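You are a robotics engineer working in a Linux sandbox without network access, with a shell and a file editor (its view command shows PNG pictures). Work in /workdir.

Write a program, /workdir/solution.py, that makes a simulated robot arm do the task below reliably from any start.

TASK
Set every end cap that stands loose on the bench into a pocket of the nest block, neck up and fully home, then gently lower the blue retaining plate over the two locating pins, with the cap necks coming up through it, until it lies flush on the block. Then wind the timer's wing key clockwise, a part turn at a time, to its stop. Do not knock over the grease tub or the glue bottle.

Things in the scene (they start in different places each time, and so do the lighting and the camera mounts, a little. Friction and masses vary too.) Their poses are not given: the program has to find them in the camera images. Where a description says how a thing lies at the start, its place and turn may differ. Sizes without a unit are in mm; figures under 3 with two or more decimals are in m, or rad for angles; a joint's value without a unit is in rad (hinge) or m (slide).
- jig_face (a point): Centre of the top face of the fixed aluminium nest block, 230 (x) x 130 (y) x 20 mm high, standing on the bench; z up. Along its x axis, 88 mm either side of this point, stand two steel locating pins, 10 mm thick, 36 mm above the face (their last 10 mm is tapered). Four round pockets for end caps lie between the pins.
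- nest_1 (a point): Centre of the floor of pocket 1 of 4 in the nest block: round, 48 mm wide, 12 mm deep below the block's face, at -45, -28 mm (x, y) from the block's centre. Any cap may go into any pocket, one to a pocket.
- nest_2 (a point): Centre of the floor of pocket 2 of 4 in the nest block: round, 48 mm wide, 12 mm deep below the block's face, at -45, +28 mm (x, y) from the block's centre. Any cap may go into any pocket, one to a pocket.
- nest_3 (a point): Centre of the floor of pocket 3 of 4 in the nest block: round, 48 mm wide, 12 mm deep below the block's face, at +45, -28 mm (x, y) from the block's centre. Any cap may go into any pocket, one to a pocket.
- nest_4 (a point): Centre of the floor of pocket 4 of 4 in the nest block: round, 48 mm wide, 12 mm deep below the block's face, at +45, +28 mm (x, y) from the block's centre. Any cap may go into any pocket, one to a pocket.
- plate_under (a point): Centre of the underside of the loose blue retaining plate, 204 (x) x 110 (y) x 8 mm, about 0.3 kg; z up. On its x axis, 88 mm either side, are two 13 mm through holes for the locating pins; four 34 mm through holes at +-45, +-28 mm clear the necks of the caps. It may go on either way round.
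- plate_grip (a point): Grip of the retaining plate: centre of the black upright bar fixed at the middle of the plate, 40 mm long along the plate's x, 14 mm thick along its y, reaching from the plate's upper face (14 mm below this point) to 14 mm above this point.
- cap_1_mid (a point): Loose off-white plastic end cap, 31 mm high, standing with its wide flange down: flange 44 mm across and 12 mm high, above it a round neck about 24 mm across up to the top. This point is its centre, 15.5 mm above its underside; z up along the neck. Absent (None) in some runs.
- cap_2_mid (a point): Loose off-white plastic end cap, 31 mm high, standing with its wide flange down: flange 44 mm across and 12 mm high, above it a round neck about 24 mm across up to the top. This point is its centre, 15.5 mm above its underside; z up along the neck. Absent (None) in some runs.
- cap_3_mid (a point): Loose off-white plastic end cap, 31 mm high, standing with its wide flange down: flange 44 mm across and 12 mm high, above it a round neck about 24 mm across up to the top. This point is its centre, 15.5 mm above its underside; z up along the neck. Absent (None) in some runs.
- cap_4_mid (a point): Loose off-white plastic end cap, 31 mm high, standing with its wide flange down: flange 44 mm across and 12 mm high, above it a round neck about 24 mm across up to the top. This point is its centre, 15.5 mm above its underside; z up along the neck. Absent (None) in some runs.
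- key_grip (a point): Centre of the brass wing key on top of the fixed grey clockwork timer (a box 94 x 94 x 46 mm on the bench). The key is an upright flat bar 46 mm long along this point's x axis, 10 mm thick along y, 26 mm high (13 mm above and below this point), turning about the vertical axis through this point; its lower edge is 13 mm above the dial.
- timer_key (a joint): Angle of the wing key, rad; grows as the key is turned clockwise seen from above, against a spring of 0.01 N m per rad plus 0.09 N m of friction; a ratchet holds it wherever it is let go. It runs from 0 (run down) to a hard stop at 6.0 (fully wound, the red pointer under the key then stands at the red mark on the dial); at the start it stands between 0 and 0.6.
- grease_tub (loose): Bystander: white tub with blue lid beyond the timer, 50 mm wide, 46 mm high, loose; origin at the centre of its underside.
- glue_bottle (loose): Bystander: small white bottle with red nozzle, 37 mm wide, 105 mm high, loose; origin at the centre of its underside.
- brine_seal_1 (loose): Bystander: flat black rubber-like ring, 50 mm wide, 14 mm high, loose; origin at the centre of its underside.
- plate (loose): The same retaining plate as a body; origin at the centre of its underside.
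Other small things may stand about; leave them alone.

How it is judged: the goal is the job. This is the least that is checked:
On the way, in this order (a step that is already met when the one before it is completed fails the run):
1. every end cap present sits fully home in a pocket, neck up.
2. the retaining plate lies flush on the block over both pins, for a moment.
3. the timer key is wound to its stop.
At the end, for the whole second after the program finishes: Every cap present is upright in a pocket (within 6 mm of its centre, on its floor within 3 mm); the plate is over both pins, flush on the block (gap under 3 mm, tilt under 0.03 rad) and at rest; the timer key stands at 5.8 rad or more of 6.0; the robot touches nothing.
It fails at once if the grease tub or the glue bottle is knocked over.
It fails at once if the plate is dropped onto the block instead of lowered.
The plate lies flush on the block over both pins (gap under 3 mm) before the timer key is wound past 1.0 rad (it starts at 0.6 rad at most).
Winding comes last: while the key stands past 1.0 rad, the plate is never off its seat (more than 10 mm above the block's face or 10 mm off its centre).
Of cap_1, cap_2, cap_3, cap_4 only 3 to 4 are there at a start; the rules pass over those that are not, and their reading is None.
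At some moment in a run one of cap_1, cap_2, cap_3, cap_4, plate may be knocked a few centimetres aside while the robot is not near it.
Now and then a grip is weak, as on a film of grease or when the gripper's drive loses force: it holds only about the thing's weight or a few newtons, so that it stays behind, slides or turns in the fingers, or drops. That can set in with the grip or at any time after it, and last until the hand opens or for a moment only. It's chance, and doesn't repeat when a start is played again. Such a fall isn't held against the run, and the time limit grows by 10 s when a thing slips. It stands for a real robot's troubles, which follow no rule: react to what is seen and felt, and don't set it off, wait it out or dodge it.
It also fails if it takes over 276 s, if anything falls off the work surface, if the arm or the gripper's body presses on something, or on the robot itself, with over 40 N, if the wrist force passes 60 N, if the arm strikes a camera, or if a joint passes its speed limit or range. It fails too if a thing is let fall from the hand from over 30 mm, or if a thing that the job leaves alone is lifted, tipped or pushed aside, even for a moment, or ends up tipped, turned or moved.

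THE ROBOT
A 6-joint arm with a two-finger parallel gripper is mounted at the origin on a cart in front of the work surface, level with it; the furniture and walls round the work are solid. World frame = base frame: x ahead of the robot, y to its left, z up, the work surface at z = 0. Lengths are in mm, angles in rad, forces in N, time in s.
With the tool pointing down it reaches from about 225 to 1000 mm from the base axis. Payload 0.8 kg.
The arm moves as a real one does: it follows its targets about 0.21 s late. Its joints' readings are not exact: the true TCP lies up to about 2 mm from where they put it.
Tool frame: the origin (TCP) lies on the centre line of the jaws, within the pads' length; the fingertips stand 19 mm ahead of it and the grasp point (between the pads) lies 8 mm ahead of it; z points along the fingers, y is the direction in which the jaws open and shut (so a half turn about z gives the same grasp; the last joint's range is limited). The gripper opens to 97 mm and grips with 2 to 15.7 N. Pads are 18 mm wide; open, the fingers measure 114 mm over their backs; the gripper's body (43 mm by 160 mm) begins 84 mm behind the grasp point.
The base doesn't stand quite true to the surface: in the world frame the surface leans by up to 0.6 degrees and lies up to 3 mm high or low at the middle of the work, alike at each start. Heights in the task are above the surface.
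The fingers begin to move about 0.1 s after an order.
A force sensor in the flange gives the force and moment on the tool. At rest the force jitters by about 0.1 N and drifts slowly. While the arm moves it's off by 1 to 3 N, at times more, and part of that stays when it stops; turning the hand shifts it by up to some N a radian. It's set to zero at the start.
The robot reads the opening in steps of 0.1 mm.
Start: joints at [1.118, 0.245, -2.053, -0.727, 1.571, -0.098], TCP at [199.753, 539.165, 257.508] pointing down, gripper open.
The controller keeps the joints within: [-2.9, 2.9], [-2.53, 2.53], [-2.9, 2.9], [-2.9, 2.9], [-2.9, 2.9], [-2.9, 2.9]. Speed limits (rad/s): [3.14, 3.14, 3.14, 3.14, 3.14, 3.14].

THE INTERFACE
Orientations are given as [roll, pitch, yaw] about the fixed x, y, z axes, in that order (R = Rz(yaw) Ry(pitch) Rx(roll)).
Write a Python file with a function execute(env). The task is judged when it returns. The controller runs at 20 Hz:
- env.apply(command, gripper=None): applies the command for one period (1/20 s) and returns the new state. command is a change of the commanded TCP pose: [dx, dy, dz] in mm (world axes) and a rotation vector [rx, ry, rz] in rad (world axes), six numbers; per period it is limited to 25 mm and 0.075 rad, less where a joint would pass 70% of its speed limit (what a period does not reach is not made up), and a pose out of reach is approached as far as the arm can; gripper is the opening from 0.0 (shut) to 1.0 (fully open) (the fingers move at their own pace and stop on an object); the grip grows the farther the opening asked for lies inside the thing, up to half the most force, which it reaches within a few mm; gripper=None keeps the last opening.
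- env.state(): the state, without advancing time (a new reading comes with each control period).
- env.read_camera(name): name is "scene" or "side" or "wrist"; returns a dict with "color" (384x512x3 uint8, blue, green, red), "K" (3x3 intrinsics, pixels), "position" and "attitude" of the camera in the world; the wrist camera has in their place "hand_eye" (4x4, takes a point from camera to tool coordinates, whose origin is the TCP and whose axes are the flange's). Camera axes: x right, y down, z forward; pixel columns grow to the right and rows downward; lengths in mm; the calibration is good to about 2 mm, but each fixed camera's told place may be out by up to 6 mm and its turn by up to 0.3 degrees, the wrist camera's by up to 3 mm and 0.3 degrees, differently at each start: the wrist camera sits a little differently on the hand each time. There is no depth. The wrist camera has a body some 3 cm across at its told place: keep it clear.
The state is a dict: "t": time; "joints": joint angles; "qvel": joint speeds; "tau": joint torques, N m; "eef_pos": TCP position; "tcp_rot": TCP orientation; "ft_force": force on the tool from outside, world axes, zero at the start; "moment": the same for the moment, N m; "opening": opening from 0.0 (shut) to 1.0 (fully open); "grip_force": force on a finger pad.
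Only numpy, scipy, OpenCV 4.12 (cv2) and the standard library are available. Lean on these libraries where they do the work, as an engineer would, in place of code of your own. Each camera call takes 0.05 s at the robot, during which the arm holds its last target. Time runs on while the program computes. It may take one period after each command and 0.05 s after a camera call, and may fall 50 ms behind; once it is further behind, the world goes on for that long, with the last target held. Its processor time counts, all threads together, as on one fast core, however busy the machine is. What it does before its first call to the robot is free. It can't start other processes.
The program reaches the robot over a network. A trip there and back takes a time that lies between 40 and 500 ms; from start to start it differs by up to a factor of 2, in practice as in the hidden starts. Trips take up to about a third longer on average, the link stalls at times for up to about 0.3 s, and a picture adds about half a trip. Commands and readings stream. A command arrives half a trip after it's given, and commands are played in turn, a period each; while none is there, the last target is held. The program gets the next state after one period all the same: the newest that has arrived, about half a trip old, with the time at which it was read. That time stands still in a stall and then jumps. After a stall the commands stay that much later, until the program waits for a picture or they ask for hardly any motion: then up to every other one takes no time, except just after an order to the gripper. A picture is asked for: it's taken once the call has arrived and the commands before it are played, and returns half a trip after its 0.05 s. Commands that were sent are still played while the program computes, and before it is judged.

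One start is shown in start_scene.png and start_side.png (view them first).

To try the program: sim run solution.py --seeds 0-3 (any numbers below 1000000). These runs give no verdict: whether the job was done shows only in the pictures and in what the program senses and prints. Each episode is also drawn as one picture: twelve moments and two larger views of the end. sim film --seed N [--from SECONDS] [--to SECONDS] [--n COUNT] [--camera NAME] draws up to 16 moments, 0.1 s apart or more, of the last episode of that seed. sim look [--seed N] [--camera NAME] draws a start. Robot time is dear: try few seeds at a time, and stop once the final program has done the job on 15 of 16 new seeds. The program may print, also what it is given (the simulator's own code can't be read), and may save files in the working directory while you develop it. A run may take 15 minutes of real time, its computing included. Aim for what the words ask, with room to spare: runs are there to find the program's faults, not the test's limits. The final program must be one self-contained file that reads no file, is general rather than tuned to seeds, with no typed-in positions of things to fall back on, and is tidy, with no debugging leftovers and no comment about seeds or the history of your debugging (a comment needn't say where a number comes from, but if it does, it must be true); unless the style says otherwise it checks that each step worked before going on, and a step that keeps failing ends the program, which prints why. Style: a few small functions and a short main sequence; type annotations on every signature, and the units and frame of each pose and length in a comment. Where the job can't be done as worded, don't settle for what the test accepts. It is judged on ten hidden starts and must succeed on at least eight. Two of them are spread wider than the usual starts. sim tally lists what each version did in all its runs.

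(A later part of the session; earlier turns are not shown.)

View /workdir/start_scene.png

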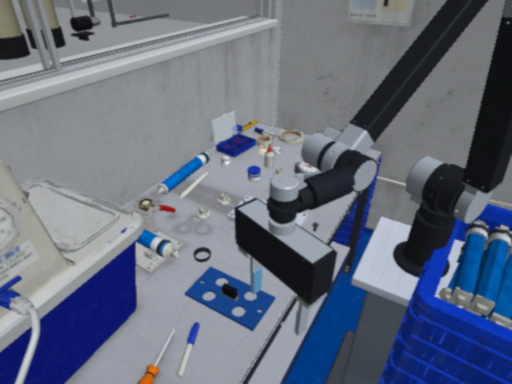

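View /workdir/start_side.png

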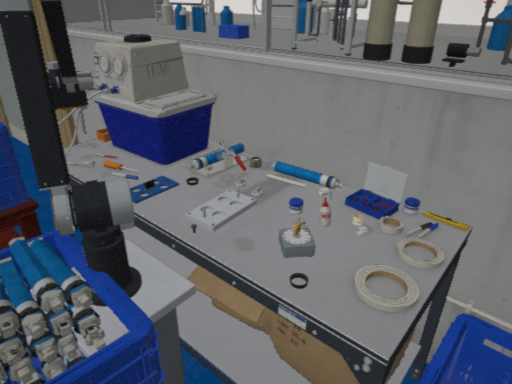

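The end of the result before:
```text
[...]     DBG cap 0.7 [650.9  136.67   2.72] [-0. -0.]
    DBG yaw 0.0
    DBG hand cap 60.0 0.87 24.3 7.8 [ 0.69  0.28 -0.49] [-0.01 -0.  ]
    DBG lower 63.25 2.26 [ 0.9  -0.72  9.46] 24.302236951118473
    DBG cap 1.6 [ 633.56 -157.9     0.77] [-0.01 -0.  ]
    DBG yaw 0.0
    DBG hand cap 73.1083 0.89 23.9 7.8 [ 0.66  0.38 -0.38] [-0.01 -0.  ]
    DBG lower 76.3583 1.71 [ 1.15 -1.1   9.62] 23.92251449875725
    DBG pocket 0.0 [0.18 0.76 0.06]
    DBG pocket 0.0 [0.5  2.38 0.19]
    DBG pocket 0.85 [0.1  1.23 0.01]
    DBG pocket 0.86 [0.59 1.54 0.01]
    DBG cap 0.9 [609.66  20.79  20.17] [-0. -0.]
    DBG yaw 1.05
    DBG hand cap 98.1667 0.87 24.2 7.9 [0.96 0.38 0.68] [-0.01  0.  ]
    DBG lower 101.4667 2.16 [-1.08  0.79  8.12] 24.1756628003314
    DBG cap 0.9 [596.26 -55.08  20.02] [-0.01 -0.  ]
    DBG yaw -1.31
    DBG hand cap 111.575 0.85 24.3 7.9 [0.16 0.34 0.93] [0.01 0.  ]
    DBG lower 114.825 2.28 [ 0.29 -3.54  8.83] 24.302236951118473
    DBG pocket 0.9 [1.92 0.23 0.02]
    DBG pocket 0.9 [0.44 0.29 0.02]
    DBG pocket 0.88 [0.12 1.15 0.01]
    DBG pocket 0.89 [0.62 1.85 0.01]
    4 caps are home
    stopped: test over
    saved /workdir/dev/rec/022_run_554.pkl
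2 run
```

```bash
cd /workdir; cp solution.py dev/solution_dbg.py; sed -i '/print("DBG/d' solution.py; PYTHONPATH=dev python3 - <<'E'
from ed import *
rep("""        if moved < 20:
            return cap, view
""","""        if moved < 20:
            return cap, view
        print(f"a cap has moved by {moved:.0f} mm")
""")
rep("""    if not seated and arm.gap() > 5:
        arm.travel""","""    if not seated and arm.gap() < 5:
        print(f"the {part.name} slipped out of the fingers")
    elif not seated:
        print(f"the {part.name} did not go in and is set back down")
        arm.travel""")
rep("""            if sighting is None:  # it moved during the survey and may have been counted twice
                total -= 1
""","""            if sighting is None:
                print("a cap is no longer where it was seen")
                total -= 1  # a cap that moves during a survey can be counted twice
""")
rep("""            plate = seen
        else:
            plate, shift = seen, way_out(view, seen) if height < 3 - BLOCK_HEIGHT else np.zeros(2)
            if grip(arm, PLATE, plate, nearest_turn(heading(plate), 0.0)):
                arm.glide_z(arm.hand[2] + 2.5)
                arm.glide(arm.hand + [*shift, 0, 0, 0], 80.0)
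                if transfer(arm, PLATE, block, heading(block), block[2, 3] + 95):
                    plate = block
            release(arm, PLATE)
""","""            print(f"the plate has moved by {offset_from(seen, plate)[0]:.0f} mm")
            plate = seen
        else:
            plate = block if move_plate(arm, seen, view, block) else seen
""")
rep("""def fit_retainer(arm: Arm, plate: Array, block: Array) -> None:
    heights = block[2, 3] + np.array([-BLOCK_HEIGHT, 0, 20, 40])
""",'''def move_plate(arm: Arm, plate: Array, view: View, block: Array) -> bool:
    """Lower the plate over the pins, first sliding it clear of what stands round it in the view."""
    on_bench = offset_from(plate, block)[1] < 3 - BLOCK_HEIGHT
    shift = way_out(view, plate) if on_bench else np.zeros(2)
    seated = False
    if grip(arm, PLATE, plate, nearest_turn(heading(plate), 0.0)):
        arm.glide_z(arm.hand[2] + 2.5)
        arm.glide(arm.hand + [*shift, 0, 0, 0], 80.0)
        seated = transfer(arm, PLATE, block, heading(block), block[2, 3] + 95)
    release(arm, PLATE)
    return seated


def fit_retainer(arm: Arm, plate: Array, block: Array) -> None:
    """Look at the plate and move it until it is seen flush on the block."""
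    heights = block[2, 3] + np.array([-BLOCK_HEIGHT, 0, 20, 40])  # mm, world: from the bench to the pins' tips
''')
rep("""dial: Array) -> None:
    bench = block[2, 3] - BLOCK_HEIGHT
    nozzle""","""dial: Array) -> None:
    \"\"\"Move caps into pockets until all that were seen are home and none stands loose.\"\"\"
    bench = block[2, 3] - BLOCK_HEIGHT
    nozzle""")
rep("*nozzle])\n","*nozzle])  # mm, world: the timer and the glue bottle\n")
rep("""def wind_timer(arm: Arm, dial: Array) -> None:
""","""def wind_timer(arm: Arm, dial: Array) -> None:
    \"\"\"Turn the key a part turn at a time until it is seen at the red mark.\"\"\"
""")
rep('print("the timer is wound")','print(f"the timer is wound to {angle:.2f} rad")')
rep("""def release(arm: Arm, part: Part) -> None:
""","""def release(arm: Arm, part: Part) -> None:
    \"\"\"Let go with the jaws only just clear of the thing, rise, and open them fully.\"\"\"
""")
rep("""    start, over = arm.hand, clearance + part.tip_height + FINGERTIP
""","""    start, over = arm.hand, clearance + part.tip_height + FINGERTIP  # `over`: mm, world height of the TCP
""")
rep("""    spread = np.r_[1.5, 1.5, 1.5, [0.0025] * 3, 20, 20, 2, 0.008, 0.008, 0.1, 0.004, 0.004]  # as split in `model`
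""","""    spread = np.r_[1.5, 1.5, 1.5, 0.0025, 0.0025, 0.0025,  # mm and rad: the mounting, in the camera's frame
                   20, 20, 2, 0.008, 0.008, 0.1,  # mm and rad: the block, in its own frame
                   0.004, 0.004]  # rad: the lean
""")
rep("""Units are mm, rad, N and s throughout.
""","""Units are mm, rad, N and s throughout; `bench` is the world height of the work surface.
""")
rep(" `bench` is its world height.","")
rep("""        self.hand_eye = env.read_camera("wrist")["hand_eye"]
        self.lean = np.zeros(2)
""","""        self.hand_eye = env.read_camera("wrist")["hand_eye"]  # as in View, until calibrated
        self.lean = np.zeros(2)
""")
rep("""    def measured(self, near_yaw: float) -> Array:
""","""    def measured(self, near_yaw: float) -> Array:
        \"\"\"The hand as read from the joints.\"\"\"
""")
rep("""    def step(self, hand: Array, gap: float | None = None) -> None:
""","""    def step(self, hand: Array, gap: float | None = None) -> None:
        \"\"\"One period: command a hand and, if given, a gap in mm.\"\"\"
""")
rep("""def upright(position: Sequence[float], yaw: float = 0.0) -> Array:
""","""def upright(position: Sequence[float], yaw: float = 0.0) -> Array:
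    \"\"\"The level pose at a world position.\"\"\"
""")
rep("""wall: float = 0.0) -> Array:
""","""wall: float = 0.0) -> Array:
    \"\"\"Edges of a level disk, or of a hole if `outward` is -1.\"\"\"
""")
rep("""z: float, wall: float) -> Array:
""","""z: float, wall: float) -> Array:
    \"\"\"Edges of a level rectangle round the z axis.\"\"\"
""")
rep("""CAP_EDGES = np.vstack([circle(22, (0, 0, 8), 40), circle(12.15, (0, 0, 31), 24), circle(8.65, (0, 0, 31), 24, -1)])
""","""CAP_EDGES = np.vstack([circle(22, (0, 0, 8), 40),  # the flange below its ribs
                       circle(12.15, (0, 0, 31), 24), circle(8.65, (0, 0, 31), 24, -1)])  # the neck and its bore
""")
rep('''        """A channel resampled on the level square round a world point, at `step` mm a cell.''','''        """A channel resampled on the level square `half` mm either side of a world point, at `step` mm a cell.''')
rep("STROKE = 2.2","UPPER_ROWS = 230  # pixel rows of a wrist picture that lie above the fingertips\nSTROKE = 2.2")
every("[:230]","[:UPPER_ROWS]")
rep("UPPER_ROWS = 230  # pixel rows of a wrist picture that lie above the fingertips\n","")
rep("SURE = 0.62","UPPER_ROWS = 230  # pixel rows of a wrist picture that lie above the fingertips\nSURE = 0.62")
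save()
E
awk 'length>120{print FILENAME": "FNR}' solution.py; python3 -m pyflakes solution.py 2>&1|head -3; wc -l solution.py; sed -n '1,/^# -* carrying/p' solution.py
```

```text
757 solution.py
"""Load the end caps into the nest block, fit the retaining plate and wind the timer.

Everything is located with the wrist camera, which is first calibrated on the block's bolts.

Units are mm, rad, N and s throughout; `bench` is the world height of the work surface.
  pose: 4x4 matrix from a thing's frame to the world (base) frame. The origin is the centre of the
        underside for a cap and the plate, of the top face for the block, of the dial for the timer.
  hand: [x, y, z, yaw, pitch] of the TCP in the world frame; pitch is about the jaws' axis, 0 = down.
  edges: rows of [x, y, z, nx, ny, nz, wall] in a thing's frame: a point on the rim of an upper face,
        the rim's outward normal, and the height of the wall below it if that has the face's colour.
"""
from __future__ import annotations

from dataclasses import dataclass, replace
from functools import cached_property, partial
from itertools import permutations
from typing import Any, Callable, Iterable, Sequence

import cv2
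import numpy as np
from scipy import ndimage
from scipy.optimize import least_squares
from scipy.spatial.distance import cdist
from scipy.spatial.transform import Rotation

Array = np.ndarray
Fit = tuple[float, Array]  # a score from 0 to 1 and a pose

PERIOD = 0.05  # s
JAW_SPAN = 97.0  # mm between the open pads
FINGERTIP = 19.0  # mm ahead of the TCP
SAFE_Z = 150.0  # mm, world height of the TCP at which the fingers clear the glue bottle
SURVEY = [(430, 310), (615, 130), (615, -170), (400, -290), (460, 0)]  # mm, world xy of the TCP
SURVEY_Z = 330.0  # mm, world height of the TCP
CREEP = 0.45  # mm a period, when feeling for contact
UPPER_ROWS = 230  # pixel rows of a wrist picture that lie above the fingertips
SURE = 0.62  # the least score at which a fit is believed
TRIES = 5

BLOCK_HEIGHT, PIN_HEIGHT, DIAL_HEIGHT, KEY_TOP = 20.0, 36.0, 46.0, 39.0  # mm; key top above the dial
BOLTS = np.array([(105.0, 55, 0), (105, -55, 0), (-105, -55, 0), (-105, 55, 0)])  # mm, block frame
POCKETS = np.array([(45.0, 28, -12), (45, -28, -12), (-45, -28, -12), (-45, 28, -12)])  # mm, block frame
PINS = np.array([(88.0, 0, 0), (-88, 0, 0)])  # mm, block frame
PLATE_SIZE = np.array([204.0, 110.0])  # mm, plate frame
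KEY_STOP = 6.0  # rad
STROKE = 2.2  # rad, the longest part turn of the key


class Failure(Exception):
    """A step that cannot be completed."""


# ---------------------------------------------------------------- geometry

def shifted(pose: Array, change: Sequence[float]) -> Array:
    """The pose moved by [x, y, z, rotation vector] in its own frame."""
    step = np.eye(4)
    step[:3, :3] = Rotation.from_rotvec(change[3:]).as_matrix()
    step[:3, 3] = change[:3]
    return pose @ step


def upright(position: Sequence[float], yaw: float = 0.0) -> Array:
    """The level pose at a world position."""
    return shifted(np.eye(4), [*position, 0, 0, yaw])


def transform(pose: Array, points: Array) -> Array:
    return points @ pose[:3, :3].T + pose[:3, 3]


def heading(pose: Array) -> float:
    return float(np.arctan2(pose[1, 0], pose[0, 0]))


def nearest_turn(angle: float, near: float, period: float = np.pi) -> float:
    """The angle plus the whole number of periods that brings it closest to `near`."""
    return angle + period * round((near - angle) / period)


def offset_from(pose: Array, seat: Array) -> tuple[float, float, float]:
    """Sideways distance, height and tilt of a pose in the seat's frame."""
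    local = np.linalg.inv(seat) @ pose
    return np.hypot(*local[:2, 3]), local[2, 3], np.arccos(min(local[2, 2], 1.0))


def hand_rotation(hand: Array) -> Rotation:
    return Rotation.from_euler("xyz", [np.pi, hand[4], hand[3]])


def circle(radius: float, centre: Sequence[float], count: int, outward: int = 1, wall: float = 0.0) -> Array:
    """Edges of a level disk, or of a hole if `outward` is -1."""
    angles = np.linspace(0, 2 * np.pi, count, endpoint=False)
    spokes = np.c_[np.cos(angles), np.sin(angles), np.zeros(count)]
    return np.c_[centre + radius * spokes, outward * spokes, np.full(count, wall)]


def rectangle(length: float, width: float, z: float, wall: float) -> Array:
    """Edges of a level rectangle round the z axis."""
    sides = [(x * length / 2, s * width / 2, z, 0, s, 0, wall) for s in (-1, 1) for x in np.linspace(-0.9, 0.9, 20)]
    ends = [(s * length / 2, y * width / 2, z, s, 0, 0, wall) for s in (-1, 1) for y in np.linspace(-0.8, 0.8, 10)]
    return np.array(sides + ends)


CAP_EDGES = np.vstack([circle(22, (0, 0, 8), 40),  # the flange below its ribs
                       circle(12.15, (0, 0, 31), 24), circle(8.65, (0, 0, 31), 24, -1)])  # the neck and its bore
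PLATE_EDGES = np.vstack([rectangle(*PLATE_SIZE, 8, 8),
                         *(circle(17, (x, y, 8), 16, -1, 8) for x, y, _ in POCKETS),
                         *(circle(6.5, (x, y, 8), 10, -1, 8) for x, y, _ in PINS)])
DIAL_EDGES = circle(41, (0, 0, 0), 48)


# ---------------------------------------------------------------- camera and arm

@dataclass
class View:
    """A wrist picture with what is needed to relate it to the world."""
    image: Array  # blue, green, red
    K: Array  # pixels
    tool: Array  # pose of the tool, as read from the joints
    gap: float  # mm between the pads
    hand_eye: Array  # camera to tool
    lean: Array  # rad, turn from the tool's read attitude to its true one, about the radial and tangential axes

    @cached_property
    def grey(self) -> Array:
        return self.image.mean(axis=2)

    @cached_property
    def cream(self) -> Array:
        """How much yellower than the bench each pixel is, in grey levels."""
        blue, green, red = cv2.split(self.image + 1)
        ratio = ((red + green) / (2 * blue))[:UPPER_ROWS]
        return (red + green) / 2 - blue * np.median(ratio[np.abs(ratio - 1) < 0.2])

    @cached_property
    def camera(self) -> Array:
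        """Pose of the camera."""
        tool = self.tool.copy()
        x, y = tool[:2, 3] / np.hypot(*tool[:2, 3])
        tool[:3, :3] = cv2.Rodrigues(np.array([[x, -y], [y, x], [0, 0]]) @ self.lean)[0] @ tool[:3, :3]
        return tool @ self.hand_eye

    def project(self, points: Array) -> Array:
        """Pixels of world points."""
        rays = transform(np.linalg.inv(self.camera), points) @ self.K.T
        return rays[..., :2] / rays[..., 2:]

    @cached_property
    def clear(self) -> Array:
        """Mask of the pixels that the gripper does not hide."""
        mask = np.zeros(self.image.shape[:2], np.uint8)
        mask[2:335, 2:-2] = 1
        for side in (-1, 1):
            finger = [(x * half, side * (self.gap / 2 + y), z)  # mm, tool frame
                      for half, back, z in ((10.5, 10, 20), (13, 14, -60)) for x in (-1, 1) for y in (-1, back)]
            outline = self.project(transform(self.tool, np.array(finger)))
            cv2.fillConvexPoly(mask, cv2.convexHull(outline.astype(np.int32)), 0)
        return mask

    def plan(self, channel: Array, centre: Sequence[float], half: float, step: float) -> tuple[Array, Array, Array]:
        """A channel resampled on the level square `half` mm either side of a world point, at `step` mm a cell.

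        Returns the values, the mask of the cells seen, and the matrix from [row, column, 1] to the world.
        """
        cells = round(half / step)
        grid = np.array([[step, 0, centre[0] - cells * step], [0, step, centre[1] - cells * step], [0, 0, centre[2]]])
        warp = self.K @ np.linalg.inv(self.camera)[:3] @ np.vstack([grid[:, [1, 0, 2]], [0, 0, 1]])
        size, flags = (2 * cells + 1,) * 2, cv2.WARP_INVERSE_MAP | cv2.INTER_LINEAR
        values = cv2.warpPerspective(channel.astype(np.float32), warp, size, flags=flags,
                                     borderMode=cv2.BORDER_REPLICATE)
        return values, cv2.warpPerspective(self.clear, warp, size, flags=flags), grid

    def overview(self, channel: Array, z: float, step: float = 2.0) -> tuple[Array, Array, Array]:
        """The plan of all that is in sight at world height z."""
        return self.plan(channel, [*self.tool[:2, 3], z], 380, step)


class Arm:
    """Streams smooth moves and keeps track of the commanded hand."""

    def __init__(self, env: Any) -> None:
        self.env = env
        self.state = env.state()
        self.hand = self.measured(0.0)
        self.hand_eye = env.read_camera("wrist")["hand_eye"]  # as in View, until calibrated
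        self.lean = np.zeros(2)

    def measured(self, near_yaw: float) -> Array:
        """The hand as read from the joints."""
        _, pitch, yaw = self.state["tcp_rot"]
        return np.r_[self.state["eef_pos"], nearest_turn(yaw, near_yaw, 2 * np.pi), pitch]

    def gap(self) -> float:
        return self.state["opening"] * JAW_SPAN

    def step(self, hand: Array, gap: float | None = None) -> None:
        """One period: command a hand and, if given, a gap in mm."""
        turn = hand_rotation(hand) * hand_rotation(self.hand).inv()
        command = np.r_[hand[:3] - self.hand[:3], turn.as_rotvec()]
        self.state = self.env.apply(command, None if gap is None else gap / JAW_SPAN)
        self.hand = hand

    def hold(self, seconds: float) -> None:
        for _ in range(round(seconds / PERIOD)):
            self.step(self.hand)

    def jaws(self, gap: float) -> None:
        """Order a gap in mm and wait for the fingers to stop."""
        self.step(self.hand, gap)
        self.hold(0.5)
        for _ in range(10):
            before, since = self.gap(), self.state["t"]
            self.hold(0.2)
            if abs(self.gap() - before) < 0.3 and self.state["t"] > since + 0.1:
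                return

    def glide(self, goal: Sequence[float], speed: float = 400.0, spin: float = 1.4) -> None:
        """A straight move to a hand that peaks below `speed` mm/s and `spin` rad/s."""
        start, change = self.hand, np.asarray(goal, float) - self.hand
        distance = np.linalg.norm(change[:3])
        seconds = max(1.5 * distance / speed, np.sqrt(distance / 250), 1.5 * abs(change[3]) / spin, 3 * abs(change[4]))
        for u in np.linspace(0, 1, int(seconds / PERIOD) + 3)[1:]:
            self.step(start + change * u * u * (3 - 2 * u))

    def glide_z(self, z: float, speed: float = 250.0) -> None:
        self.glide([*self.hand[:2], z, *self.hand[3:]], speed)

    def travel(self, goal: Sequence[float], over: float = SAFE_Z, speed: float = 400.0) -> None:
        """Go to a hand, moving sideways only with the TCP at world height `over` or above."""
        if self.hand[2] < over - 2:
            self.glide_z(over, min(speed, 250.0))
        self.glide([*goal[:2], max(goal[2], over), *goal[3:]], speed)
        if goal[2] < over:
            self.glide_z(goal[2], 150.0)

    def lower(self, z: float) -> float:
        """Creep down to world height z, stopping if something resists or the grip is lost; returns the mm left."""
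        force, gap = self.state["ft_force"][2], self.gap()
        for _ in range(int((self.hand[2] - z) / CREEP) + 12):
            self.step(np.r_[self.hand[:2], max(self.hand[2] - CREEP, z), self.hand[3:]])
            if self.state["ft_force"][2] - force > 6.0 or self.gap() < gap - 4:
                self.step(np.r_[self.hand[:2], self.state["eef_pos"][2], self.hand[3:]])
                break
        return self.state["eef_pos"][2] - z

    def look(self, wait: float = 0.9, still: float = 0.003) -> View:
        """Come to rest, touching nothing, and take a wrist picture once no joint is faster than `still` rad/s."""
        self.hold(wait)
        for _ in range(4):
            shot, self.state = self.env.read_camera("wrist"), self.env.state()
            if np.abs(self.state["qvel"]).max() < still:
                break
        self.hand = self.measured(self.hand[3])
        tool = upright(self.state["eef_pos"])
        tool[:3, :3] = Rotation.from_euler("xyz", self.state["tcp_rot"]).as_matrix()
        return View(shot["color"].astype(np.float32), shot["K"], tool, self.gap(), self.hand_eye, self.lean)

    def look_at(self, point: Array, yaw: float, height: float, ahead: float = 0.0) -> View:
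        """A picture from `height` mm above a world point and `ahead` mm beyond it along the tool's x."""
        hand = np.array([0, 0, 0, yaw, 0.0])
        hand[:3] = point - hand_rotation(hand).apply(self.hand_eye[:3, 3] + [-ahead, 0, height])
        self.travel(hand)
        return self.look()


# ---------------------------------------------------------------- finding things

def colours(view: View) -> dict[str, Array]:
    """Masks of the strongly coloured things."""
    blue, green, red = cv2.split(view.image)
    return {"blue": blue > 1.6 * red + 10,
            "red": (red > 1.6 * green + 10) & (red > 1.6 * blue + 10),
            "brass": (red > 1.4 * blue + 10) & (green > 0.65 * red) & (green < 0.95 * red)}


def world_points(cells: Array, grid: Array) -> Array:
    """World points of the true cells of a plan."""
    return np.argwhere(cells) @ grid[:, :2].T + grid[:, 2]


def points_of(view: View, colour: str, z: float, step: float) -> Array:
    """World points, `step` mm apart, of all that has a colour, taking it to lie at world height z."""
    values, seen, grid = view.overview(colours(view)[colour], z, step)
    return world_points(values * seen > 0.5, grid)


def clutter(view: View, pose: Array, within: float) -> Array:
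    """The xy, in a thing's frame, of the sharp edges and the unseen ground round it; stains are too soft to count."""
    sharp = ndimage.gaussian_gradient_magnitude(np.log(view.grey + 40), 1.0) > 0.022
    values, seen, grid = view.plan(sharp, pose[:3, 3] + [0, 0, 8], within, 2.0)
    return transform(np.linalg.inv(pose), world_points((values > 0.5) | (seen == 0), grid))[:, :2]


def spots(values: Array, seen: Array, inner: float, ring: tuple[float, float]) -> Array:
    """Mean over a disk less the mean over a ring round it; radii in cells."""
    span = int(ring[1]) + 1
    radius = np.hypot(*np.mgrid[-span:span + 1, -span:span + 1])
    disk, rim = radius <= inner, (radius >= ring[0]) & (radius <= ring[1])
    return cv2.filter2D(values, -1, disk / disk.sum() - rim / rim.sum()) * cv2.erode(seen, disk.astype(np.uint8))


def peaks(response: Array, least: float, size: int) -> Array:
    """Cells of the local maxima, strongest first."""
    cells = np.argwhere((response == ndimage.maximum_filter(response, size)) & (response > least))
    return cells[np.argsort(-response[tuple(cells.T)])][:60]


def find_rectangle(response: Array, grid: Array, length: float, width: float, full: float) -> Fit:
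    """Score (0 to 1) and pose of the best four spots at a rectangle's corners; `full` is a sure spot's response."""
    step = grid[0, 0]
    strength = np.minimum(ndimage.maximum_filter(response, 5) / full, 1)
    best = (0.0, np.eye(4))
    for a, b in permutations(peaks(response, full / 2, 7), 2):
        side = np.hypot(*(b - a))
        if abs(side * step - length) < 4:
            across = np.array([a[1] - b[1], b[0] - a[0]]) / side * width / step
            corners = np.array([a, b, a + across, b + across])
            score = ndimage.map_coordinates(strength, corners.T, order=0).mean()
            if score > best[0]:
                best = (score, upright(grid @ [*corners.mean(axis=0), 1], np.arctan2(*(b - a)[::-1])))
    return best


def fit_edges(view: View, channel: Array, edges: Array, guess: Array, freedom: Sequence[float],
              reach: Sequence[float] = (6, 3, 2)) -> Fit:
    """Fit a model's edges to the steps down in a channel; returns the share of edges that agree and the pose.

    `freedom` is how far the guess may be out along and about its axes, `reach` the pixels searched each round.
    """
    channel, clear = cv2.GaussianBlur(channel / view.grey[:UPPER_ROWS].mean(), (0, 0), 0.6), view.clear
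    change, pose, normals = np.zeros(6), guess, edges[:, 3:6]
    for span in reach:
        points = edges[:, :3].copy()
        eye = transform(np.linalg.inv(pose), view.camera[:3, 3])
        points[:, 2] -= edges[:, 6] * (((eye - points) * normals).sum(axis=1) > 0)
        pixels = view.project(transform(pose, points))
        along = view.project(transform(pose, points + np.cross([0, 0, 0.1], normals))) - pixels
        across = np.c_[-along[:, 1], along[:, 0]] / np.linalg.norm(along, axis=1, keepdims=True)
        offsets = np.arange(-span - 1, span + 1.01, 0.25)
        samples = pixels[:, None] + offsets[:, None] * across[:, None]
        profile = ndimage.map_coordinates(channel, samples.T[::-1], order=1, mode="nearest")
        drop = ndimage.gaussian_filter1d(profile[:-8] - profile[8:], 1.0, axis=0)
        visible = ndimage.map_coordinates(clear, pixels.T[::-1], order=0) > 0
        used = visible & (drop.max(axis=0) > 0.04)
        found = pixels + offsets[4:-4][drop.argmax(axis=0), None] * across

        def misses(trial: Array) -> Array:
            moved = view.project(transform(shifted(guess, trial * freedom), points))
            return ((moved - found) * across).sum(axis=1)[used]

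        change = least_squares(lambda u: np.r_[3 * np.arctan(2.5 * misses(u) / span), u], change, max_nfev=12).x
        pose = shifted(guess, change * freedom)
    return (np.abs(misses(change)) < 0.7).sum() / max(visible.sum(), len(edges) / 2), pose


def fit_cap(view: View, guess: Array, freedom: Sequence[float]) -> Fit:
    """As `fit_edges`, but scoring nothing unless the top of the neck has a cap's colour."""
    score, pose = fit_edges(view, view.grey + 8 * np.clip(view.cream, -3, 20), CAP_EDGES, guess, freedom)
    ring = view.project(transform(pose, circle(10.4, (0, 0, 31), 24)[:, :3]))
    tint = ndimage.map_coordinates(view.cream / (view.grey + 5), ring.T[::-1], order=1)
    return score * (np.median(tint) > 0.025 and np.percentile(tint, 80) < 0.15), pose


def fit_plate(view: View, guess: Array) -> Fit:
    return fit_edges(view, -view.image[..., 2], PLATE_EDGES, guess, (8, 8, 8, 0.08, 0.08, 0.1), (12, 8, 5, 3, 2))


def find_block(view: View) -> Fit:
    """The block, by its four dark corner bolts."""
    darkness, seen, grid = view.overview(-np.log(view.grey + 10), BLOCK_HEIGHT, 1.5)
    radius = 1.5 * np.hypot(*np.mgrid[-6:7, -6:7])
    surround = cv2.dilate(darkness, ((radius > 7) & (radius < 8.6)).astype(np.uint8))
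    return find_rectangle((cv2.blur(darkness, (3, 3)) - surround) * seen, grid, *(2 * BOLTS[0, :2]), 0.4)


def find_caps(view: View, bench: float) -> list[Fit]:
    """Caps with their necks up: cream disks that have a cap's edges."""
    tint = cv2.GaussianBlur(view.cream / (view.grey + 5), (0, 0), 1)
    values, seen, grid = view.overview(np.clip(tint, 0, 0.1), bench + 14)
    guesses = [upright(grid @ [*cell, 1] - [0, 0, 14]) for cell in peaks(spots(values, seen, 10, (13, 17)), 0.02, 17)]
    fits = [fit_cap(view, guess, (8, 8, 4, 0.05, 0.05, 0)) for guess in guesses]
    return [fit for fit in fits if fit[0] > SURE]


def find_plate(view: View, heights: Sequence[float]) -> Fit:
    """The plate, by its four large holes, with its underside near one of some world heights."""
    fits = []
    for z in heights:
        values, seen, grid = view.overview(~colours(view)["blue"], z + 8)
        score, top = find_rectangle(spots(values, seen, 7, (9, 12)), grid, *(2 * POCKETS[0, :2]), 0.9)
        if score > SURE:
            fits.append(fit_plate(view, shifted(top, [0, 0, -8, 0, 0, 0])))
    return best_of(fits)


def find_dial(view: View, bench: float) -> Fit:
    """The timer's dial: a white disk under something of brass."""
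    values, seen, grid = view.overview(colours(view)["brass"], bench + DIAL_HEIGHT + KEY_TOP - 10)
    guesses = [upright([*(grid @ [*cell, 1])[:2], bench + DIAL_HEIGHT])
               for cell in peaks(spots(values, seen, 13, (17, 21)), 0.1, 25)]
    return best_of(fit_edges(view, view.image[..., 0], DIAL_EDGES, guess, (20, 20, 1, 0, 0, 0), (16, 10, 5, 2))
                   for guess in guesses)


def best_of(fits: Iterable[Fit]) -> Fit:
    return max(fits, key=lambda fit: fit[0], default=(0.0, np.eye(4)))


# ---------------------------------------------------------------- survey and calibration

def survey(arm: Arm, shift: Sequence[float] = (0, 0)) -> list[View]:
    """Views of the whole work area, from places moved by `shift` (mm, world xy)."""
    views = []
    for place in SURVEY:
        arm.travel([*np.add(place, shift), SURVEY_Z, 0, 0])
        views.append(arm.look(0.5, 0.01))
    return views


def search(arm: Arm, views: Sequence[View], find: Callable[[View], Fit], what: str) -> Array:
    """The pose of a thing from the views at hand or, failing that, from new surveys."""
    score, pose = best_of(map(find, views))
    for shift in ((0, 0), (-60, 70), (40, -70)):
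        if score < SURE:
            score, pose = best_of(map(find, survey(arm, shift)))
    if score < SURE:
        raise Failure(f"cannot find {what}")
    return pose


def bolt_pixels(view: View, yaw: float) -> Array:
    """Pixels of the four bolts of the block, whose heading is about `yaw`; NaN for one not plainly seen."""
    score, block = find_block(view)
    pixels = np.full((4, 2), np.nan)
    for index, bolt in enumerate(transform(upright(block[:3, 3], nearest_turn(heading(block), yaw)), BOLTS)):
        for _ in range(3):
            values, seen, grid = view.plan(view.grey, bolt, 7.0, 0.25)
            dark = np.clip(0.8 - values / np.percentile(values, 75), 1e-9, 0.3)
            bolt = grid @ [*ndimage.center_of_mass(dark), 1]
        if score > SURE and seen.all() and 30 < (dark > 0.1).sum() * 0.25 ** 2 < 100:
            pixels[index] = view.project(bolt)
    return pixels


def calibrate(arm: Arm, rough: Array) -> Array:
    """Correct the camera's mounting and the tool's lean from several views of the block; returns its pose."""
    yaw = nearest_turn(heading(rough), 0.0)
    views = [arm.look_at(rough[:3, 3], np.clip(yaw + turn * np.pi / 2, -2.4, 2.4), height, 35)
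             for turn, height in ((1, 360), (1, 260), (0, 340), (-1, 360), (-1, 260))]
    sighted = np.array([bolt_pixels(view, yaw) for view in views])
    spread = np.r_[1.5, 1.5, 1.5, 0.0025, 0.0025, 0.0025,  # mm and rad: the mounting, in the camera's frame
                   20, 20, 2, 0.008, 0.008, 0.1,  # mm and rad: the block, in its own frame
                   0.004, 0.004]  # rad: the lean

    def model(change: Array) -> tuple[Array, Array, Array]:
        mount, place, lean = np.split(change * spread, [6, 12])
        return shifted(views[0].hand_eye, mount), lean, shifted(upright(rough[:3, 3], yaw), place)

    def misses(change: Array) -> Array:
        hand_eye, lean, block = model(change)
        pixels = [replace(view, hand_eye=hand_eye, lean=lean).project(transform(block, BOLTS)) for view in views]
        return (pixels - sighted)[np.isfinite(sighted)]

    change = least_squares(lambda u: np.r_[misses(u) / 0.2, u], np.zeros(len(spread))).x
    if len(misses(change)) < 24 or misses(change).std() > 0.6:
        raise Failure("the views of the block do not agree")
    arm.hand_eye, arm.lean, block = model(change)
    return block


# ---------------------------------------------------------------- carrying
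```

```bash
cd /workdir; PYTHONPATH=dev python3 - <<'E'
from ed import *
rep("""        left = arm.lower(home[2] - 1.5)
""","""        left = arm.lower(home[2] - 1.5)
        arm.hold(0.25)
""")
rep("def look_at(self, point: Array,","def look_at(self, point: Sequence[float],")
save()
E
sim run solution.py --seeds 100-103; sim run solution.py --seeds 104-107
```

```text
seed 100: ran (162.02 s, 3.51 s of it while the program computed)
  peaks (forces smoothed over 0.04 s; joint_speed as a share of its limit): {'wrist_N': 13.36, 'joint_speed': 0.59}
  printed:
    the cap slipped out of the fingers
    4 caps are home
    the plate has moved by 33 mm
    the plate lies flush
    the timer is wound to 6.00 rad
seed 101: ran (142.21 s, 2.65 s of it while the program computed)
  peaks (forces smoothed over 0.04 s; joint_speed as a share of its limit): {'wrist_N': 16.22, 'joint_speed': 0.45}
  printed:
    a cap has moved by 42 mm
    4 caps are home
    the plate lies flush
    the timer is wound to 5.99 rad
seed 102: ran (139.1 s, 3.61 s of it while the program computed)
  peaks (forces smoothed over 0.04 s; joint_speed as a share of its limit): {'wrist_N': 25.08, 'joint_speed': 0.52}
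  printed:
    a cap has moved by 43 mm
    3 caps are home
    the plate lies flush
    the timer is wound to 6.00 rad
seed 103: ran (136.31 s, 2.87 s of it while the program computed)
  peaks (forces smoothed over 0.04 s; joint_speed as a share of its limit): {'wrist_N': 12.87, 'joint_speed': 0.63}
  printed:
    a cap has moved by 41 mm
    3 caps are home
    the plate lies flush
    the timer is wound to 6.00 rad
seed 100 drawn, picture: /workdir/pics/film_36_100.png
seed 101 drawn, picture: /workdir/pics/film_36_101.png
seed 102 drawn, picture: /workdir/pics/film_36_102.png
seed 103 drawn, picture: /workdir/pics/film_36_103.png
4 run
seed 104: ran (139.25 s, 2.64 s of it while the program computed)
  peaks (forces smoothed over 0.04 s; joint_speed as a share of its limit): {'wrist_N': 14.29, 'joint_speed': 0.45}
  printed:
    a cap has moved by 49 mm
    4 caps are home
    the plate lies flush
    the timer is wound to 6.00 rad
seed 105: ran (140.68 s, 3.1 s of it while the program computed)
  peaks (forces smoothed over 0.04 s; joint_speed as a share of its limit): {'wrist_N': 11.82, 'joint_speed': 0.46}
  printed:
    a cap has moved by 46 mm
    3 caps are home
    the plate lies flush
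    the timer is wound to 6.00 rad
seed 106: ran (137.28 s, 3.24 s of it while the program computed)
  peaks (forces smoothed over 0.04 s; joint_speed as a share of its limit): {'wrist_N': 16.97, 'joint_speed': 0.5}
  printed:
    3 caps are home
    the plate lies flush
    the timer is wound to 6.00 rad
seed 107: ran (136.64 s, 2.98 s of it while the program computed)
  peaks (forces smoothed over 0.04 s; joint_speed as a share of its limit): {'wrist_N': 17.1, 'joint_speed': 0.44}
  printed:
    3 caps are home
    the plate lies flush
    the timer is wound to 6.00 rad
seed 104 drawn, picture: /workdir/pics/film_40_104.png
seed 105 drawn, picture: /workdir/pics/film_40_105.png
seed 106 drawn, picture: /workdir/pics/film_40_106.png
seed 107 drawn, picture: /workdir/pics/film_40_107.png
4 run
```

```bash
cd /workdir; cat > dev/ends.py <<'E'
import sys,glob,cv2,numpy as np
ims=[]
for s in range(int(sys.argv[1]),int(sys.argv[2])+1):
    im=cv2.imread(glob.glob(f'pics/film_*_{s}.png')[-1])[675:,600:]
    im=cv2.resize(im[130:400,100:540],(660,405),interpolation=cv2.INTER_CUBIC); cv2.putText(im,str(s),(5,25),0,.8,(0,255,255),2); ims.append(im)
while len(ims)%3: ims.append(ims[0]*0)
cv2.imwrite('pics/a.png',np.vstack([np.hstack(ims[i:i+3]) for i in range(0,len(ims),3)]))
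E
python3 dev/ends.py 100 107
```

View /workdir/pics/a.png

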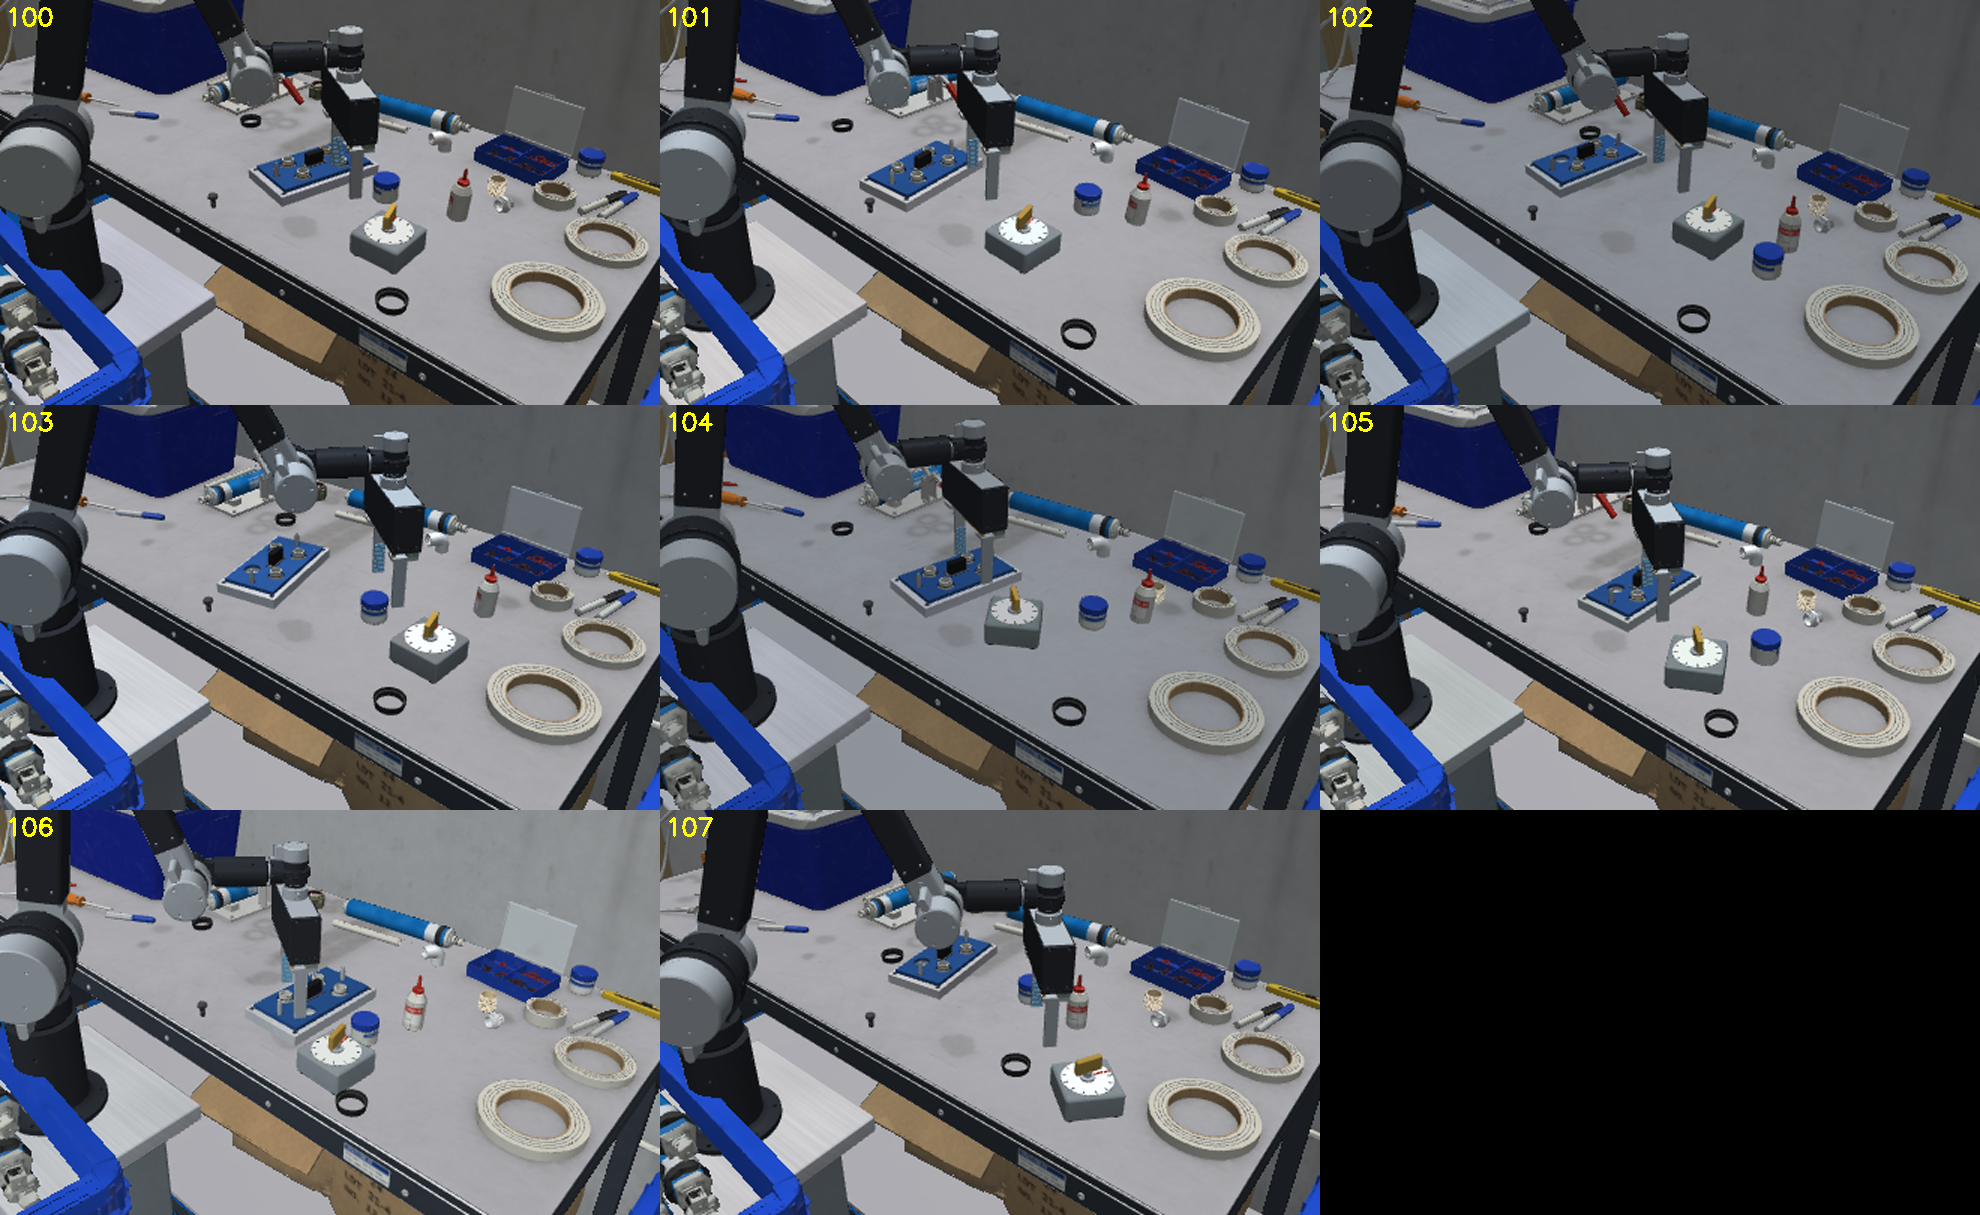

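```bash
cd /workdir; sim run solution.py --seeds 108-111 | grep -v drawn; sim run solution.py --seeds 112-115 | grep -v drawn; python3 dev/ends.py 108 115; sim tally | tail -8
```

View /workdir/pics/a.png

```text
seed 108: ran (165.17 s, 2.97 s of it while the program computed)
  peaks (forces smoothed over 0.04 s; joint_speed as a share of its limit): {'wrist_N': 24.96, 'joint_speed': 0.54}
  printed:
    the cap slipped out of the fingers
    4 caps are home
    the plate lies flush
    the timer is wound to 6.00 rad
seed 109: ran (133.76 s, 2.77 s of it while the program computed)
  peaks (forces smoothed over 0.04 s; joint_speed as a share of its limit): {'wrist_N': 17.46, 'joint_speed': 0.46}
  printed:
    3 caps are home
    the plate lies flush
    the timer is wound to 6.00 rad
seed 110: ran (137.16 s, 3.7 s of it while the program computed)
  peaks (forces smoothed over 0.04 s; joint_speed as a share of its limit): {'wrist_N': 15.33, 'joint_speed': 0.51}
  printed:
    a cap has moved by 52 mm
    3 caps are home
    the plate lies flush
    the timer is wound to 5.99 rad
seed 111: ran (151.17 s, 2.97 s of it while the program computed)
  peaks (forces smoothed over 0.04 s; joint_speed as a share of its limit): {'wrist_N': 11.44, 'joint_speed': 0.48}
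  printed:
    a cap has moved by 61 mm
    3 caps are home
    the plate slipped out of the fingers
    the plate lies flush
    the timer is wound to 6.00 rad
4 run
seed 112: ran (139.65 s, 3.66 s of it while the program computed)
  peaks (forces smoothed over 0.04 s; joint_speed as a share of its limit): {'wrist_N': 16.33, 'joint_speed': 0.5}
  printed:
    a cap has moved by 58 mm
    3 caps are home
    the plate lies flush
    the timer is wound to 6.00 rad
seed 113: ran (164.77 s, 3.06 s of it while the program computed)
  peaks (forces smoothed over 0.04 s; joint_speed as a share of its limit): {'wrist_N': 13.88, 'joint_speed': 0.54}
  printed:
    the cap slipped out of the fingers
    4 caps are home
    the plate lies flush
    the timer is wound to 6.00 rad
seed 114: ran (147.69 s, 2.63 s of it while the program computed)
  peaks (forces smoothed over 0.04 s; joint_speed as a share of its limit): {'wrist_N': 16.15, 'joint_speed': 0.48}
  printed:
    a cap has moved by 63 mm
    4 caps are home
    the plate lies flush
    the timer is wound to 6.00 rad
seed 115: ran (166.91 s, 3.44 s of it while the program computed)
  peaks (forces smoothed over 0.04 s; joint_speed as a share of its limit): {'wrist_N': 21.55, 'joint_speed': 0.45}
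  printed:
    a cap has moved by 31 mm
    the cap slipped out of the fingers
    4 caps are home
    the plate lies flush
    the timer is wound to 6.01 rad
4 run
version 4, dev/p2.py: 3 runs, on seeds 0-2; peak wrist force 23 N, highest fall 0 mm, largest shift of a thing to be left alone 0 mm
version 5, dev/run.py: 6 runs, on seeds 0-5; peak wrist force 27 N, highest fall 0 mm, largest shift of a thing to be left alone 0 mm
version 6, dev/run.py: 1 runs, on seeds 0; peak wrist force 1 N, highest fall 0 mm, largest shift of a thing to be left alone 0 mm
version 7, dev/run.py: 4 runs, on seeds 6-9; peak wrist force 61 N, highest fall 0 mm, largest shift of a thing to be left alone 0 mm
version 8, dev/run.py: 4 runs, on seeds 8,10-12; peak wrist force 17 N, highest fall 0 mm, largest shift of a thing to be left alone 0 mm
version 9, dev/run.py: 3 runs, on seeds 13-15; peak wrist force 19 N, highest fall 3 mm, largest shift of a thing to be left alone 0 mm
version 10, dev/run.py: 2 runs, on seeds 16-17; peak wrist force 17 N, highest fall 0 mm, largest shift of a thing to be left alone 0 mm
version 11, solution.py as it stands: 16 runs, on seeds 100-115; peak wrist force 25 N, highest fall 0 mm, largest shift of a thing to be left alone 0 mm
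```

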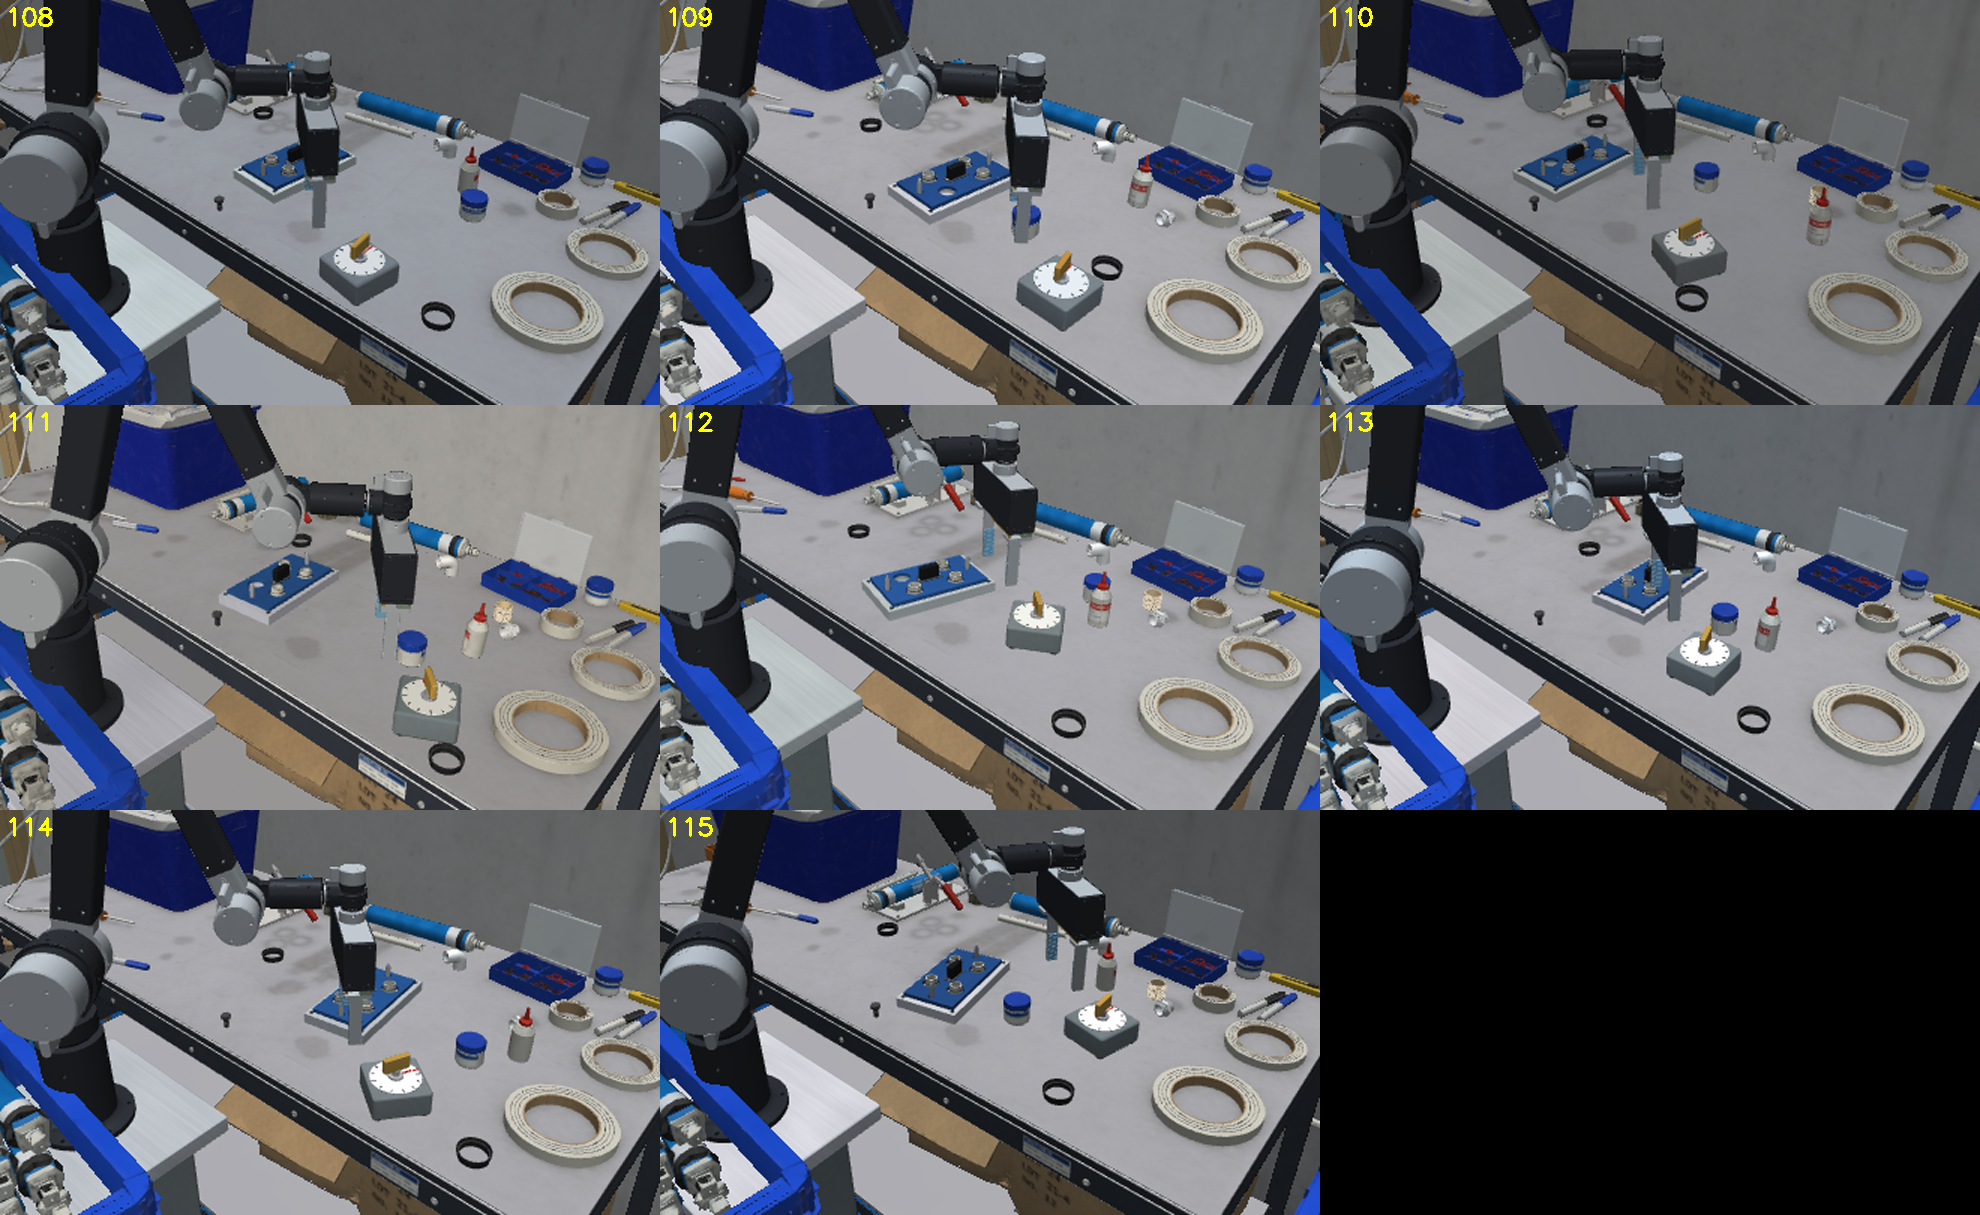

